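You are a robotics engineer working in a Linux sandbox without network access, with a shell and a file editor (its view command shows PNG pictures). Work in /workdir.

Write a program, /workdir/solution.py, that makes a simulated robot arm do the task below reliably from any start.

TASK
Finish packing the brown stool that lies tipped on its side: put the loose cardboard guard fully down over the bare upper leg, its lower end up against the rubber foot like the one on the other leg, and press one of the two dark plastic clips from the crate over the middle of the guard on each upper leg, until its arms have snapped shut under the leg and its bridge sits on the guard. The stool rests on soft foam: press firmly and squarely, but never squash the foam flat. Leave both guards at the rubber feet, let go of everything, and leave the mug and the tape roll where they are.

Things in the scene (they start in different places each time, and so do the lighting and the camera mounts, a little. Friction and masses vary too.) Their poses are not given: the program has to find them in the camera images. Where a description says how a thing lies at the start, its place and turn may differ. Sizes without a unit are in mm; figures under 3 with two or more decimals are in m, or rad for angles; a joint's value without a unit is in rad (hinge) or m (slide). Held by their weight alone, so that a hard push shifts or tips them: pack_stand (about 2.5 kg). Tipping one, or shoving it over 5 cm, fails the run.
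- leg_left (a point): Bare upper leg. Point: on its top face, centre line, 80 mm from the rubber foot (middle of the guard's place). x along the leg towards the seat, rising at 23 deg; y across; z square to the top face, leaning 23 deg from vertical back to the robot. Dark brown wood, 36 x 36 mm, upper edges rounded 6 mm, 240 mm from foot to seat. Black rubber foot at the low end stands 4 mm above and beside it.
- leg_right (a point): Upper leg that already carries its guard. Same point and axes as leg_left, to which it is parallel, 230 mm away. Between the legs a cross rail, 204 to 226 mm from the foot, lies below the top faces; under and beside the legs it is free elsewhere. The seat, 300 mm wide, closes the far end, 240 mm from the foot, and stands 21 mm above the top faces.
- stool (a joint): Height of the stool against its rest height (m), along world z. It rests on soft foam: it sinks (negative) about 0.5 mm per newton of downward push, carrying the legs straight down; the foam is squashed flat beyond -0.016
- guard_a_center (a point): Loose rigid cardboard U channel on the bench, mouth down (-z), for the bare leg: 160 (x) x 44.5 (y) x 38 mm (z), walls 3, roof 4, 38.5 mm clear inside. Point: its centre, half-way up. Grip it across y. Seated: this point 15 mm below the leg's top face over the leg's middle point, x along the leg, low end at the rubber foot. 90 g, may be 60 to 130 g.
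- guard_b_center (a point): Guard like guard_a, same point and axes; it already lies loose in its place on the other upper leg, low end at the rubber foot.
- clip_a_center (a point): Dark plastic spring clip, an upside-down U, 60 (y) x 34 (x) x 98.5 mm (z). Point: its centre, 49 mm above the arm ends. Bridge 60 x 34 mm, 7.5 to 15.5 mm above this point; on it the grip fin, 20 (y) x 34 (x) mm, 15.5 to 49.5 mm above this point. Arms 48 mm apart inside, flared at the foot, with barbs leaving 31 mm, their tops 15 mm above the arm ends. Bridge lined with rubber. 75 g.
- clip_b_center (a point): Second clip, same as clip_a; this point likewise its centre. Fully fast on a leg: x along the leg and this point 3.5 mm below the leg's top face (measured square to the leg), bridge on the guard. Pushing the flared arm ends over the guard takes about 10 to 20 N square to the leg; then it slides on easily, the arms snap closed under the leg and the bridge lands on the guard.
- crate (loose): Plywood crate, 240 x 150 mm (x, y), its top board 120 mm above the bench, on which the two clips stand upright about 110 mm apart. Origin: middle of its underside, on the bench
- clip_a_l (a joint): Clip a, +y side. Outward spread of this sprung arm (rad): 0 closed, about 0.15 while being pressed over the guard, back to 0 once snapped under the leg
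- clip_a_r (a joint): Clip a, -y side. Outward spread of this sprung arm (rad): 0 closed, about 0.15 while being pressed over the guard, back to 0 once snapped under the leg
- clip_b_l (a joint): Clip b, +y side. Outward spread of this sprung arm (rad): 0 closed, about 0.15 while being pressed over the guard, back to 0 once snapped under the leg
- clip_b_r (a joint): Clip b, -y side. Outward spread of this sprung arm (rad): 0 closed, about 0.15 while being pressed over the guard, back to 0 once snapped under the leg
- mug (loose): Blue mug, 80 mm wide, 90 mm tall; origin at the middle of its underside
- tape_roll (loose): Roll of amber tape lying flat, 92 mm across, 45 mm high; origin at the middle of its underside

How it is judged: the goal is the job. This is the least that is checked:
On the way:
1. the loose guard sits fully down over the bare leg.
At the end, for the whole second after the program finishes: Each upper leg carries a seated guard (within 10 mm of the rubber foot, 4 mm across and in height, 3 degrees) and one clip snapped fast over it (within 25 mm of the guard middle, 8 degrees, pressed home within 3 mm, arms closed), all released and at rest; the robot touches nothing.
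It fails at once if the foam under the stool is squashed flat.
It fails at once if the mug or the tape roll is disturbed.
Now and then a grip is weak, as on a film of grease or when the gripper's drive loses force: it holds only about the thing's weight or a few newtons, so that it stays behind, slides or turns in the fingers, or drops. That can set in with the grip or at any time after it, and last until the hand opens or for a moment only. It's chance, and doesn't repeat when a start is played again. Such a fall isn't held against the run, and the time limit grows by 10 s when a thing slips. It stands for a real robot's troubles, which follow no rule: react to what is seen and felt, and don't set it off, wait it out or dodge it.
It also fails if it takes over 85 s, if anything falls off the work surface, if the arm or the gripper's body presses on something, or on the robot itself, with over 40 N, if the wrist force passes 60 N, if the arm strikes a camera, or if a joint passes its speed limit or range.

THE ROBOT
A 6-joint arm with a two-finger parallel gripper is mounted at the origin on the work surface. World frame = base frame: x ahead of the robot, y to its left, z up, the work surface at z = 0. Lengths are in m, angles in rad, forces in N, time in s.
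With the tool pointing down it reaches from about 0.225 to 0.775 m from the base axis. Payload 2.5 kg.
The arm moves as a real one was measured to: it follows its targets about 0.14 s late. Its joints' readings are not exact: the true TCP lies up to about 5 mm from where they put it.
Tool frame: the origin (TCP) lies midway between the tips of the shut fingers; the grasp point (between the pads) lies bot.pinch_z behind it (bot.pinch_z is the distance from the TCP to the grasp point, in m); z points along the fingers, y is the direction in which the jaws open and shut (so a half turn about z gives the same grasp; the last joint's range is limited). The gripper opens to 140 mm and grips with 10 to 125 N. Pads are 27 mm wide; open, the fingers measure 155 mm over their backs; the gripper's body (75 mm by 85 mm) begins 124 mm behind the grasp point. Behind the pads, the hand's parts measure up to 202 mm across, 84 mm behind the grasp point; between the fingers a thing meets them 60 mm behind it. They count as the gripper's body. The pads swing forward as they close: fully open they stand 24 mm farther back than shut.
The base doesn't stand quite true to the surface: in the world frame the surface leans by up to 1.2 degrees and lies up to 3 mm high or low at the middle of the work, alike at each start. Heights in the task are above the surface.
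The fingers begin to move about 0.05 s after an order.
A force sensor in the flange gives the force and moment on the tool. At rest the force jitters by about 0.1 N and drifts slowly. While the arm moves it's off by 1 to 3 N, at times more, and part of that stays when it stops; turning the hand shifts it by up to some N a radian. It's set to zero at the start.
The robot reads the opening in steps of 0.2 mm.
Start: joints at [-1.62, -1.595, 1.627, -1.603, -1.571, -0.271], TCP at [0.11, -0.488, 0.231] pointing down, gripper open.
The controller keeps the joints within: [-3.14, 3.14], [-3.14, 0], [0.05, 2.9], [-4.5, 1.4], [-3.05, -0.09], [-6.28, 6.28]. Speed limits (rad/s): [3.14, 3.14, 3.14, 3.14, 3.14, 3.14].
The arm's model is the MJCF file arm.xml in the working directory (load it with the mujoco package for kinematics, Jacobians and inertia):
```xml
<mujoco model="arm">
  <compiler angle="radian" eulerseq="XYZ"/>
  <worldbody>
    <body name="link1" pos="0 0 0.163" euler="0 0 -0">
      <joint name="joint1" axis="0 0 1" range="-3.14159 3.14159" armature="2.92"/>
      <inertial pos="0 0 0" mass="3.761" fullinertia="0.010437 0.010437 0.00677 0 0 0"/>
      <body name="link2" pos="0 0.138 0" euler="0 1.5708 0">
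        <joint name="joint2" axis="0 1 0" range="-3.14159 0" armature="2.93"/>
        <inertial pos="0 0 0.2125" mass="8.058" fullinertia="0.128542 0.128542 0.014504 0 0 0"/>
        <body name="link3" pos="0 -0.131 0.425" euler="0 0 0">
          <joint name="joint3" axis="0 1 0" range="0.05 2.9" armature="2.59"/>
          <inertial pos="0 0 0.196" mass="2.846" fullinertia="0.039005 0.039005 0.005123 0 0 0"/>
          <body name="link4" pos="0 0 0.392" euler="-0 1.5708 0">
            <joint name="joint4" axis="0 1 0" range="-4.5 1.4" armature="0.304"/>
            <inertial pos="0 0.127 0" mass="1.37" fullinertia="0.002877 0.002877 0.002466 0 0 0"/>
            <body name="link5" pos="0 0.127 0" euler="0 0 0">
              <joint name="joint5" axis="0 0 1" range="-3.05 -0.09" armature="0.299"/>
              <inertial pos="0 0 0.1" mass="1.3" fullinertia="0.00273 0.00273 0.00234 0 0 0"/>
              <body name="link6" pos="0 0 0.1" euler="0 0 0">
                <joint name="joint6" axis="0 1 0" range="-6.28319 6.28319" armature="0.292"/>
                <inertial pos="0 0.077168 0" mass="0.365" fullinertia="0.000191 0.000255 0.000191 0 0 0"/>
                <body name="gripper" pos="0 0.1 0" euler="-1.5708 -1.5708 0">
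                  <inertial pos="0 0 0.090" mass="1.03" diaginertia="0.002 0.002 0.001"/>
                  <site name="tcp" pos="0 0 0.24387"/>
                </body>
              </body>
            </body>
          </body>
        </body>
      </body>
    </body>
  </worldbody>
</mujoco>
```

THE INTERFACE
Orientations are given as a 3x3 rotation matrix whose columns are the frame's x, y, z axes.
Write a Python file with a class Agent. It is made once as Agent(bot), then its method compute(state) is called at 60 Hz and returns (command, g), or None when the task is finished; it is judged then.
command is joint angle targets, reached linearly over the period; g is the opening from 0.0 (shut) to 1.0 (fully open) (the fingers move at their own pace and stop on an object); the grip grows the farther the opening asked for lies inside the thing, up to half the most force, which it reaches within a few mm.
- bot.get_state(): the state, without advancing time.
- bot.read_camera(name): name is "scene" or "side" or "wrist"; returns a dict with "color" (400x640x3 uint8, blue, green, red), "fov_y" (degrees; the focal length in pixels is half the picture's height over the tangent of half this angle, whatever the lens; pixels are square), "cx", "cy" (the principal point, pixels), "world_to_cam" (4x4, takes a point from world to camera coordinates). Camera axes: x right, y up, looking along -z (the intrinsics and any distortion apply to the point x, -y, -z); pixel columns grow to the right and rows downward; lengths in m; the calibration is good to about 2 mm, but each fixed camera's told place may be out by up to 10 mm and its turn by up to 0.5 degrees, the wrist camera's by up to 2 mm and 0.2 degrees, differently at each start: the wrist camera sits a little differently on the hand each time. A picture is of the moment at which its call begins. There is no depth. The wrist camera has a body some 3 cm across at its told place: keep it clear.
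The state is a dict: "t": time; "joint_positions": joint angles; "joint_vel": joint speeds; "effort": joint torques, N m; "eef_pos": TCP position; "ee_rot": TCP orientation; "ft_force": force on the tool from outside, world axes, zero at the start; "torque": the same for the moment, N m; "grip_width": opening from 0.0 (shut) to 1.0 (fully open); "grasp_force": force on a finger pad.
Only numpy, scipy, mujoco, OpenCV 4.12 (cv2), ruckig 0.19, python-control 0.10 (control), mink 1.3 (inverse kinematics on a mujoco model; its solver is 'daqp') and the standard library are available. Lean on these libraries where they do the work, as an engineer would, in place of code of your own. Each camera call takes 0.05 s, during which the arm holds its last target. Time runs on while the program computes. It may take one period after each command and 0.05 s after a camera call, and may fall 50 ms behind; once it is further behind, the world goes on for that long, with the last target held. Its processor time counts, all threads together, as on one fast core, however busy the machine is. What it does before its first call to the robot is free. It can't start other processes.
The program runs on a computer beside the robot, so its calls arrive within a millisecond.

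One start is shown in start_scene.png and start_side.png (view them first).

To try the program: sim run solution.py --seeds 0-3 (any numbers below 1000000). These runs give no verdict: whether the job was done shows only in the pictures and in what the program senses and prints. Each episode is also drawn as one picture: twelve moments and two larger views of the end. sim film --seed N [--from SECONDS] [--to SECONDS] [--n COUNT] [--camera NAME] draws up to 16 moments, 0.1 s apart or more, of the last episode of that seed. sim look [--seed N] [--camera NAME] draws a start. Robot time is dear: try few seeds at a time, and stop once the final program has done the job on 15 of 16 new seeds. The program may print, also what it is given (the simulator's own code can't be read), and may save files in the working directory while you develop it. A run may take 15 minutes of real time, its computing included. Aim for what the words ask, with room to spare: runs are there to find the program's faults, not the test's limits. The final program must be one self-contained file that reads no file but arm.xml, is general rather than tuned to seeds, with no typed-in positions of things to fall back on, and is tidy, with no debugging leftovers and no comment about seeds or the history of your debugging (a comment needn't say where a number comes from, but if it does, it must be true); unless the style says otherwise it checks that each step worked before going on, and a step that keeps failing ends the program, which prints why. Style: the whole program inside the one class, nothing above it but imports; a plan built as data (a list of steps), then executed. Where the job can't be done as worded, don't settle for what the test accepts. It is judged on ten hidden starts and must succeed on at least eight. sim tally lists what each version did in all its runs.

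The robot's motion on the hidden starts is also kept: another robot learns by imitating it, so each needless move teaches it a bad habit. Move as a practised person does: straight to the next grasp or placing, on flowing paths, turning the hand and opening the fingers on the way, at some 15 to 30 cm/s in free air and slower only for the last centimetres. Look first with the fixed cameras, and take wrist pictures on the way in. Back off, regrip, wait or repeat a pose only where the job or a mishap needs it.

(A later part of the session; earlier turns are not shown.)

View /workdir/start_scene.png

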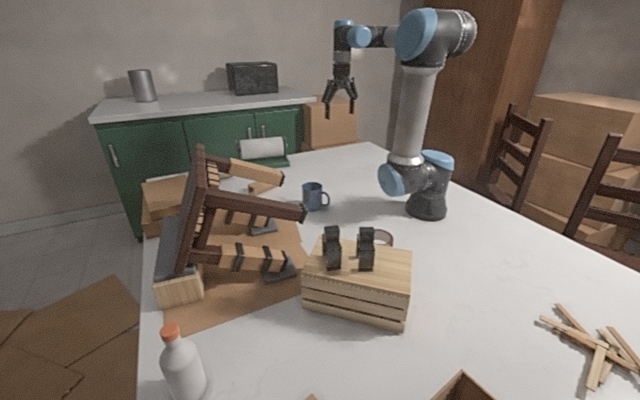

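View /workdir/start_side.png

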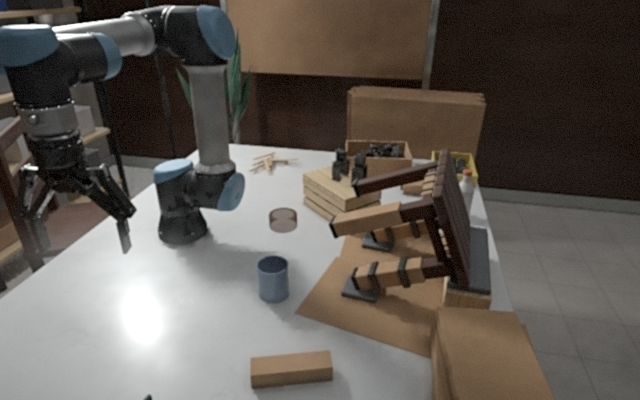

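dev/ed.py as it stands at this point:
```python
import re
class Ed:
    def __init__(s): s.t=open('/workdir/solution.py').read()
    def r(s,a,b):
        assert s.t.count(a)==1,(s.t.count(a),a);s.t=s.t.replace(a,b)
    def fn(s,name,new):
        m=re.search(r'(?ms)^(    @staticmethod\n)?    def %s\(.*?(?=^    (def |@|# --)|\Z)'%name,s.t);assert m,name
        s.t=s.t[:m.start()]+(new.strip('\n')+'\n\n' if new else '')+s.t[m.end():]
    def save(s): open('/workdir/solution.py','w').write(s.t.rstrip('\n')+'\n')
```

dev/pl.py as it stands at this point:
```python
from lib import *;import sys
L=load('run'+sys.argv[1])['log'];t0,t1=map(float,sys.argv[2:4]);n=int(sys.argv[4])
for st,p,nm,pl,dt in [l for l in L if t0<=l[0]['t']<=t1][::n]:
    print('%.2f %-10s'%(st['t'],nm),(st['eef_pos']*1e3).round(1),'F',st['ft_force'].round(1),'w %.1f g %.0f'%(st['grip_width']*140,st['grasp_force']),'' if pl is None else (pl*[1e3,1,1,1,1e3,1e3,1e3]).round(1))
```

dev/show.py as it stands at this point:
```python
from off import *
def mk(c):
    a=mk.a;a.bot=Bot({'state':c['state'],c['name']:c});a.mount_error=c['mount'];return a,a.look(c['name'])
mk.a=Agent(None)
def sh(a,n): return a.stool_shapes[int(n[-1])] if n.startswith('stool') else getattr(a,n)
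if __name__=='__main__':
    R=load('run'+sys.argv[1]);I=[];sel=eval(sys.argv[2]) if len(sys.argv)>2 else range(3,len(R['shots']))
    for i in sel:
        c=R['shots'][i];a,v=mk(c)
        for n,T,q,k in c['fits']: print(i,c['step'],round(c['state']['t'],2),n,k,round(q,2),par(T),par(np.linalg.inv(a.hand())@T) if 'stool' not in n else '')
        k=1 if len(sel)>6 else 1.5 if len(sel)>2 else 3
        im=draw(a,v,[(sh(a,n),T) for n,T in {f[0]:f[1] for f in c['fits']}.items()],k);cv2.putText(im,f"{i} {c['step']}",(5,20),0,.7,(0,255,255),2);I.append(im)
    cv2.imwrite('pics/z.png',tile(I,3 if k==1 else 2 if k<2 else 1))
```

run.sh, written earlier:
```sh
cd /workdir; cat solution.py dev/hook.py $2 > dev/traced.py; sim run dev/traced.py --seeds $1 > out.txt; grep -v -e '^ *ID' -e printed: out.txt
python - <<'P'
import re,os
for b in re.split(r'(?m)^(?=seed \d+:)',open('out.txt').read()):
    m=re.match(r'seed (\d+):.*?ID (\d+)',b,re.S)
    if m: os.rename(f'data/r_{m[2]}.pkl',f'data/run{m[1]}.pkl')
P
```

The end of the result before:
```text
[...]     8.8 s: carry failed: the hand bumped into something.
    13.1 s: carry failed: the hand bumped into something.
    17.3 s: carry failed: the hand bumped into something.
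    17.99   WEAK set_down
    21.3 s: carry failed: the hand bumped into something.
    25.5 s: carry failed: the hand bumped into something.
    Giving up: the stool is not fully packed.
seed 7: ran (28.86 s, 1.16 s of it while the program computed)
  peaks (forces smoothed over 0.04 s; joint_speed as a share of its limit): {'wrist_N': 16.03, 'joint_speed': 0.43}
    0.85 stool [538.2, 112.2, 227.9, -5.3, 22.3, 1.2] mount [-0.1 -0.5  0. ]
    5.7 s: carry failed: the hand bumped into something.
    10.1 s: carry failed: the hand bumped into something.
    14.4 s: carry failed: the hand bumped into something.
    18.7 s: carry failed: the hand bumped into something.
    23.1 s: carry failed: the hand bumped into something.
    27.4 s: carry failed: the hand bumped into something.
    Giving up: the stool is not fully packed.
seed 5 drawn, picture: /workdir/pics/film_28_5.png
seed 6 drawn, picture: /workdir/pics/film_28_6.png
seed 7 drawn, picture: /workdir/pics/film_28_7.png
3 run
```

```bash
cd /workdir/dev; python - <<'E'
from ed import Ed
e=Ed()
e.r("if np.linalg.norm(np.mean(self.forces[-3:], axis=0) - self.forces[0]) > 12.0 and done > 0.02:","if done > 0.02 and np.linalg.norm(np.mean(self.forces[-3:], axis=0)) > np.linalg.norm(self.forces[0]) + 10.0:")
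e.save()
E
bash run.sh 0
```

```text
seed 0: ran (24.84 s, 0.74 s of it while the program computed)
  peaks (forces smoothed over 0.04 s; joint_speed as a share of its limit): {'wrist_N': 15.77, 'joint_speed': 0.6}
    0.80 stool [475.2, 9.4, 227.7, -9.0, 21.8, 1.7] mount [-1.1 -1.5  0. ]
    9.14 seat_guard dur 1.6 Fmax [2.5 5.1 5.7] gap end -0.0 min -0.7 xy [-3.2 -0.5]
    9.32   placed guard [-3.0, -0.7, -2.4, 0.2, 0.1, 0.0] q0.88
    12.09   WEAK carry
    13.29   GRIP [2.7, 0.0, 20.3, 0.0, 12.7, 0.0] [0.44, 0.5]
    13.66   GRIP [4.2, 0.0, 20.8, 0.0, 15.9, 0.0] [0.41, 0.44]
    15.68 snap_clip dur 1.6 Fmax [ 2.7  1.8 15.7] gap end 3.1 min 3.1 xy [0. 0.]
    15.86   placed first clip [-5.0, 0.2, 0.5, 0.0, 0.2, -0.0] q0.58
    15.86   placed guard [1.7, 0.3, -0.0, 0.0, -0.0, -0.0] q0.82
    18.49   WEAK carry
    22.44 snap_clip dur 1.7 Fmax [ 3.3  1.4 14.8] gap end -1.0 min -2.1 xy [-0.  0.]
    22.62   placed second clip [-2.9, 0.1, 0.9, 0.1, 0.2, -0.0] q0.44
    22.62   placed guard [0.8, -0.8, -0.4, -0.1, -0.1, 0.0] q0.60
    Done: both upper legs carry a guard and a clip.
seed 0 drawn, picture: /workdir/pics/film_29_0.png
1 run
```

```bash
cd /workdir/dev; python pl.py 0 13.9 15.9 4; python show.py 0 "[10,11,12,17]";  bash run.sh 5-10
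```

View /workdir/pics/z.png

```text
13.91 carry      [466.  132.9 324.3] F [-10.1  -5.9  -5.4] w 17.2 g 68 
13.97 carry      [468.  132.2 319.2] F [-11.1  -4.7  -4. ] w 17.2 g 68 
14.04 carry      [469.7 131.9 314.5] F [-9.8 -4.  -6.8] w 17.2 g 68 
14.11 snap_clip  [471.4 131.7 310.5] F [-9.3 -4.6 -6. ] w 17.2 g 68 [71.2  0.3  0.7 -0.4  0.   0.  63.5]
14.18 snap_clip  [472.9 131.5 307.1] F [-9.3 -4.4 -5.9] w 17.2 g 68 [67.3  0.8  0.7 -1.2  0.   0.  59.5]
14.24 snap_clip  [474.4 131.3 303.9] F [-9.3 -5.  -6.2] w 17.2 g 68 [63.9  1.2  0.2 -0.6  0.   0.  55.5]
14.31 snap_clip  [475.8 131.2 300.4] F [-8.9 -4.5 -6. ] w 17.2 g 68 [60.1  1.1  0.1 -0.9  0.   0.  51.5]
14.38 snap_clip  [476.8 131.1 296.6] F [-9.6 -5.5 -3.1] w 17.2 g 68 [56.3  1.5 -0.  -0.5  0.   0.  47.5]
14.44 snap_clip  [477.3 131.2 292.9] F [-11.   -4.7  -0.7] w 17.2 g 68 [54.6  1.7 -0.5  4.   0.   0.  43.5]
14.51 snap_clip  [477.6 131.3 289.3] F [-13.4  -4.5   6.7] w 17.2 g 69 [53.3  1.6 -0.   9.3  0.   0.  39.8]
14.57 snap_clip  [477.7 131.4 285.9] F [-15.3  -4.6   9.5] w 17.2 g 69 [52.5  0.9 -0.2 15.3  0.   0.  38.8]
14.64 snap_clip  [477.7 131.4 283.1] F [-8.2 -6.3 -5. ] w 17.2 g 68 [50.   2.  -0.3 15.5  0.   0.  36.2]
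14.71 snap_clip  [477.  131.5 278.7] F [-9.1 -5.  -5.4] w 17.2 g 68 [39.5  1.2  0.3 -0.6  0.   0.  32.2]
14.78 snap_clip  [476.9 131.6 275.2] F [-8.1 -5.  -4.4] w 17.2 g 68 [36.8  1.7 -0.4  0.3  0.   0.  28.2]
14.84 snap_clip  [477.1 131.7 271.4] F [-9.6 -5.  -5.6] w 17.2 g 68 [33.6  1.9  0.1  0.9  0.   0.  24.2]
14.91 snap_clip  [477.9 131.6 267.5] F [-9.7 -5.7 -6. ] w 17.2 g 68 [29.3  1.3 -0.7  0.1  0.   0.  20.2]
14.97 snap_clip  [479.2 131.5 263.8] F [-9.7 -4.5 -5.5] w 17.2 g 68 [25.4  1.1 -0.3  0.3  0.   0.  16.2]
15.04 snap_clip  [480.6 131.4 260. ] F [-10.3  -5.3  -5.2] w 17.2 g 68 [21.5  0.8 -0.2  0.5  0.   0.  12.2]
15.11 snap_clip  [482.  131.3 256.3] F [-9.8 -4.6 -4.7] w 17.2 g 68 [17.8  0.9  0.1  1.3  0.   0.   8.2]
15.18 snap_clip  [483.6 131.1 252.6] F [-9.5 -4.9 -4.8] w 17.2 g 68 [13.4  0.1 -0.1  0.8  0.   0.   4.2]
15.24 snap_clip  [485.1 131.  248.9] F [-8.  -5.7 -6.3] w 17.2 g 68 [9.8 1.7 0.  0.9 0.  0.  0.2]
15.31 snap_clip  [486.2 130.9 245. ] F [-14.   -5.8   5.9] w 17.2 g 69 [ 5.   1.5 -0.1 -1.1  0.   0.  -3.6]
15.38 snap_clip  [486.7 131.1 241.6] F [-16.1  -4.7   1.8] w 17.2 g 69 [ 4.6 -2.6  0.1  8.3  0.   0.  -3.4]
15.44 snap_clip  [486.9 131.2 239.9] F [-17.2  -3.5   5.6] w 17.2 g 69 [ 3.9 -2.3 -0.1 11.6  0.   0.  -4.1]
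15.51 snap_clip  [487.1 131.3 238.8] F [-17.9  -3.4   6.8] w 17.2 g 69 [ 4.1 -2.1  0.7 14.6  0.   0.  -2. ]
15.57 snap_clip  [487.  131.3 239. ] F [-15.7  -3.9   4.1] w 17.2 g 69 [ 3.3 -2.1  0.3 13.4  0.   0.   2. ]
15.64 snap_clip  [487.  131.2 241. ] F [-11.8  -3.1  -0.6] w 17.2 g 69 [ 3.1 -0.3  1.2  8.6  0.   0.   3.2]
15.71 release    [487.  131.2 243.1] F [-11.3  -2.1  -1.3] w 17.2 g 68 
15.78 release    [487.  131.  243.9] F [-8.2 -4.3 -6.8] w 26.9 g 0 
15.84 release    [487.  130.9 244.1] F [-8.5 -4.3 -6.8] w 43.5 g 0 
10 carry 13.29 clip_shape fit 0.44 [464.  208.7 327.6  -4.1  19.3   1.6] [ -3.1  -0.3 -21.3  -0.   -1.2  -0. ]
10 carry 13.29 clip_shape find 0.5 [459.6 209.1 328.2  -3.8   7.8   1.5] [ -7.1  -0.2 -19.2  -0.  -12.7   0. ]
10 carry 13.29 stool1 fit 0.62 [474.3  17.  221.5  -9.1  22.5   1.5] 
11 carry 13.66 clip_shape fit 0.41 [459.8 148.3 318.6  -8.9   9.5   1.6] [ -9.8   0.2 -18.8  -0.  -15.9  -0. ]
11 carry 13.66 clip_shape find 0.44 [459.9 148.7 305.2  -8.9   9.4   1.6] [-15.5   0.2 -31.   -0.  -16.   -0. ]
11 carry 13.66 stool1 fit 0.63 [474.6  16.9 221.4  -9.2  22.6   1.5] 
12 release 15.86 clip_shape find 0.58 [488.4 131.4 219.5  -9.2  22.8   1.5] [-14.3   0.2 -20.1   0.  -15.7   0. ]
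12 release 15.86 guard_shape find 0.82 [499.1 130.1 211.   -9.1  22.5   1.5] [-11.1   0.3 -33.5   0.  -16.    0. ]
17 release 22.62 clip_shape find 0.44 [458.8 -96.4 217.7  -9.4  22.9   1.8] [ -0.4   0.1 -17.1   0.1   0.2   0. ]
17 release 22.62 guard_shape find 0.6 [466.9 -98.2 207.3  -9.6  22.5   1.9] [  3.3  -0.8 -30.   -0.1  -0.1   0. ]
seed 5: ran (24.03 s, 0.65 s of it while the program computed)
  peaks (forces smoothed over 0.04 s; joint_speed as a share of its limit): {'wrist_N': 13.74, 'joint_speed': 0.63}
    0.82 stool [542.8, -56.2, 227.2, -3.9, 22.9, 1.1] mount [ 1.6 -1.4  0. ]
    8.10 seat_guard dur 1.5 Fmax [1.5 1.2 5.5] gap end 1.8 min 1.1 xy [-3.2  0. ]
    8.28   placed guard [-3.4, -0.1, -1.7, 0.2, -0.3, 0.0] q0.84
    14.30 snap_clip dur 1.6 Fmax [ 2.5  2.3 14.8] gap end 2.9 min 2.5 xy [0. 0.]
    14.48   placed first clip [-3.7, 0.2, -0.2, 0.1, 0.1, 0.0] q0.27
    14.48   placed guard [1.7, 0.1, -0.5, -0.2, -0.1, -0.0] q0.68
    21.63 snap_clip dur 1.6 Fmax [ 2.3  1.6 15. ] gap end 3.9 min 2.6 xy [-0. -0.]
    21.82   placed second clip [-5.1, -0.4, 0.1, 0.0, -0.2, 0.0] q0.21
    21.82   placed guard [3.8, -1.4, 0.2, 0.2, -0.3, 0.0] q0.71
    Done: both upper legs carry a guard and a clip.
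seed 6: ran (24.82 s, 0.68 s of it while the program computed)
  peaks (forces smoothed over 0.04 s; joint_speed as a share of its limit): {'wrist_N': 18.75, 'joint_speed': 0.44}
    0.78 stool [531.7, -30.4, 227.0, -2.4, 23.0, 1.5] mount [-0.1 -1.7  0. ]
    9.03 seat_guard dur 1.6 Fmax [2.4 2.6 6.1] gap end -0.1 min -0.9 xy [-3.2 -0. ]
    9.22   placed guard [-1.4, -0.2, -1.0, -0.0, -0.2, 0.0] q0.88
    15.47 snap_clip dur 1.7 Fmax [ 3.1  1.6 19.3] gap end 0.0 min -0.7 xy [-0. -0.]
    15.65   placed first clip [-2.8, -0.4, 0.9, 0.2, 0.2, 0.0] q0.39
    15.65   placed guard [1.1, -0.0, -0.1, -0.1, 0.1, 0.0] q0.73
    22.42 snap_clip dur 1.8 Fmax [ 3.2  2.1 22.5] gap end -1.2 min -1.9 xy [-0.  0.]
    22.60   placed second clip [-3.3, -0.6, -0.0, 0.2, 0.0, -0.0] q0.43
    22.60   placed guard [3.3, -1.1, 0.9, 0.1, -0.4, 0.0] q0.71
    Done: both upper legs carry a guard and a clip.
seed 7: ran (33.29 s, 0.71 s of it while the program computed)
  peaks (forces smoothed over 0.04 s; joint_speed as a share of its limit): {'wrist_N': 27.05, 'joint_speed': 0.35}
    0.78 stool [538.2, 112.2, 227.9, -5.3, 22.3, 1.2] mount [-0.1 -0.5  0. ]
    9.26 seat_guard dur 1.4 Fmax [1.5 1.5 5.7] gap end 2.1 min 1.8 xy [-3. -0.]
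    9.44   placed guard [0.3, 0.1, 0.1, -0.1, -0.2, -0.0] q0.74
    19.41 snap_clip dur 4.5 Fmax [ 1.1  1.4 27.2] gap end 51.3 min 51.1 xy [-0. -0.]
    19.4 s: snap_clip failed: the first clip sticks 51 mm above its place.
    22.82 snap_clip dur 1.7 Fmax [ 4.4  1.9 22.8] gap end 4.1 min 3.2 xy [ 0. -0.]
    23.01   placed first clip [-2.9, 0.4, 0.8, 0.2, 0.2, 0.0] q0.39
    23.01   placed guard [1.3, 0.4, 0.4, 0.0, -0.2, -0.0] q0.65
    30.89 snap_clip dur 1.7 Fmax [ 4.5  1.7 21.6] gap end 3.5 min 2.5 xy [0. 0.]
    31.07   placed second clip [-2.8, 0.2, 0.6, 0.2, 0.0, 0.0] q0.43
    31.07   placed guard [1.1, -0.1, -0.4, -0.2, -0.1, 0.0] q0.58
    Done: both upper legs carry a guard and a clip.
seed 8: ran (24.92 s, 0.7 s of it while the program computed)
  peaks (forces smoothed over 0.04 s; joint_speed as a share of its limit): {'wrist_N': 14.05, 'joint_speed': 0.47}
    0.87 stool [588.0, -28.8, 221.3, 4.5, 23.0, 1.2] mount [-0.5 -0.4  0. ]
    8.53 seat_guard dur 1.6 Fmax [2.4 3.8 4.6] gap end -0.7 min -1.5 xy [-3.2 -0.2]
    8.72   placed guard [-4.1, -1.2, -1.0, -0.1, 0.0, 0.0] q0.82
    15.63 snap_clip dur 1.7 Fmax [ 3.6  1.3 15.4] gap end 0.9 min 0.1 xy [ 0. -0.]
    15.82   placed first clip [-2.6, 0.3, 1.6, 0.0, 0.3, 0.0] q0.45
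    15.82   placed guard [4.9, 1.2, -0.3, -0.1, -0.0, -0.0] q0.50
    19.98   GRIP [-2.5, 0.0, 19.2, 0.0, 14.9, 0.0] [0.55, 0.61]
    20.57   GRIP [-2.3, 0.0, 20.6, 0.0, 14.7, 0.0] [0.61, 0.4]
    22.52 snap_clip dur 1.5 Fmax [ 2.7  1.2 14.1] gap end 2.9 min 2.2 xy [-0.  0.]
    22.70   placed second clip [-0.7, -0.2, 0.4, 0.0, 0.1, 0.0] q0.46
    22.70   placed guard [0.4, 0.5, -0.3, -0.2, -0.0, -0.0] q0.67
    Done: both upper legs carry a guard and a clip.
seed 9: ran (24.22 s, 0.56 s of it while the program computed)
  peaks (forces smoothed over 0.04 s; joint_speed as a share of its limit): {'wrist_N': 14.1, 'joint_speed': 0.61}
    0.72 stool [578.4, 53.8, 223.2, 4.0, 22.7, 1.9] mount [ 0.3 -1.9  0. ]
    8.43 seat_guard dur 1.6 Fmax [2.2 4.3 5.5] gap end -0.5 min -0.8 xy [-3.2 -0.4]
    8.61   placed guard [-4.4, -1.2, -2.0, 0.3, -0.1, 0.0] q0.78
    12.64   GRIP [-2.5, 0.0, 18.9, 0.0, 14.3, 0.0] [0.53, 0.63]
    12.93   GRIP [-2.2, 0.0, 18.5, 0.0, 14.5, 0.0] [0.55, 0.5]
    14.89 snap_clip dur 1.5 Fmax [ 1.7  2.6 14.8] gap end 5.2 min 4.0 xy [0. 0.]
    15.07   placed first clip [-0.6, 0.2, 0.2, -0.0, 0.0, -0.0] q0.52
    15.07   placed guard [0.7, 0.2, -1.0, 0.1, -0.0, -0.0] q0.69
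    18.99   GRIP [-2.9, 0.0, 43.7, 0.0, 14.1, 0.0] [0.48, 0.53]
    19.73   GRIP [-1.5, 0.0, 17.8, 0.0, 15.7, 0.0] [0.39, 0.49]
    21.82 snap_clip dur 1.6 Fmax [ 3.4  1.7 14.7] gap end 4.0 min 2.7 xy [-0.  0.]
    22.01   placed second clip [-0.5, -0.2, 0.1, -0.1, 0.2, 0.0] q0.45
    22.01   placed guard [1.0, -0.1, -1.1, -0.0, -0.1, 0.0] q0.75
    Done: both upper legs carry a guard and a clip.
seed 10: ran (26.88 s, 0.6 s of it while the program computed)
  peaks (forces smoothed over 0.04 s; joint_speed as a share of its limit): {'wrist_N': 13.28, 'joint_speed': 0.36}
    0.77 stool [621.5, 106.9, 233.2, -6.6, 22.7, 0.9] mount [-1.   0.3  0. ]
    9.00 seat_guard dur 1.4 Fmax [4.  1.1 4.8] gap end 0.5 min -0.0 xy [-2.7 -0. ]
    9.18   placed guard [0.3, -0.2, 0.4, 0.0, -0.2, -0.0] q0.76
    16.35 snap_clip dur 1.6 Fmax [ 2.4  2.6 14.5] gap end 2.7 min 2.2 xy [-0. -0.]
    16.53   placed first clip [-2.5, 0.3, 0.7, 0.1, 0.2, 0.0] q0.43
    16.53   placed guard [1.0, -1.0, -0.3, 0.2, -0.2, 0.0] q0.72
    21.53   GRIP [3.3, 0.0, 29.1, 0.0, -1.4, 0.0] [0.47, 0.53]
    22.37   GRIP [2.8, 0.0, 27.9, 0.0, -1.1, 0.0] [0.53, 0.49]
    24.48 snap_clip dur 1.7 Fmax [ 2.6  1.9 14.2] gap end -5.9 min -6.7 xy [-0. -0.]
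    24.67   placed second clip [-4.6, 0.3, 0.0, 0.3, -0.0, 0.0] q0.44
    24.67   placed guard [1.1, -0.2, -0.6, -0.1, 0.0, 0.0] q0.59
    Done: both upper legs carry a guard and a clip.
seed 5 drawn, picture: /workdir/pics/film_35_5.png
seed 6 drawn, picture: /workdir/pics/film_35_6.png
seed 7 drawn, picture: /workdir/pics/film_35_7.png
seed 8 drawn, picture: /workdir/pics/film_35_8.png
seed 9 drawn, picture: /workdir/pics/film_35_9.png
seed 10 drawn, picture: /workdir/pics/film_35_10.png
6 run
```

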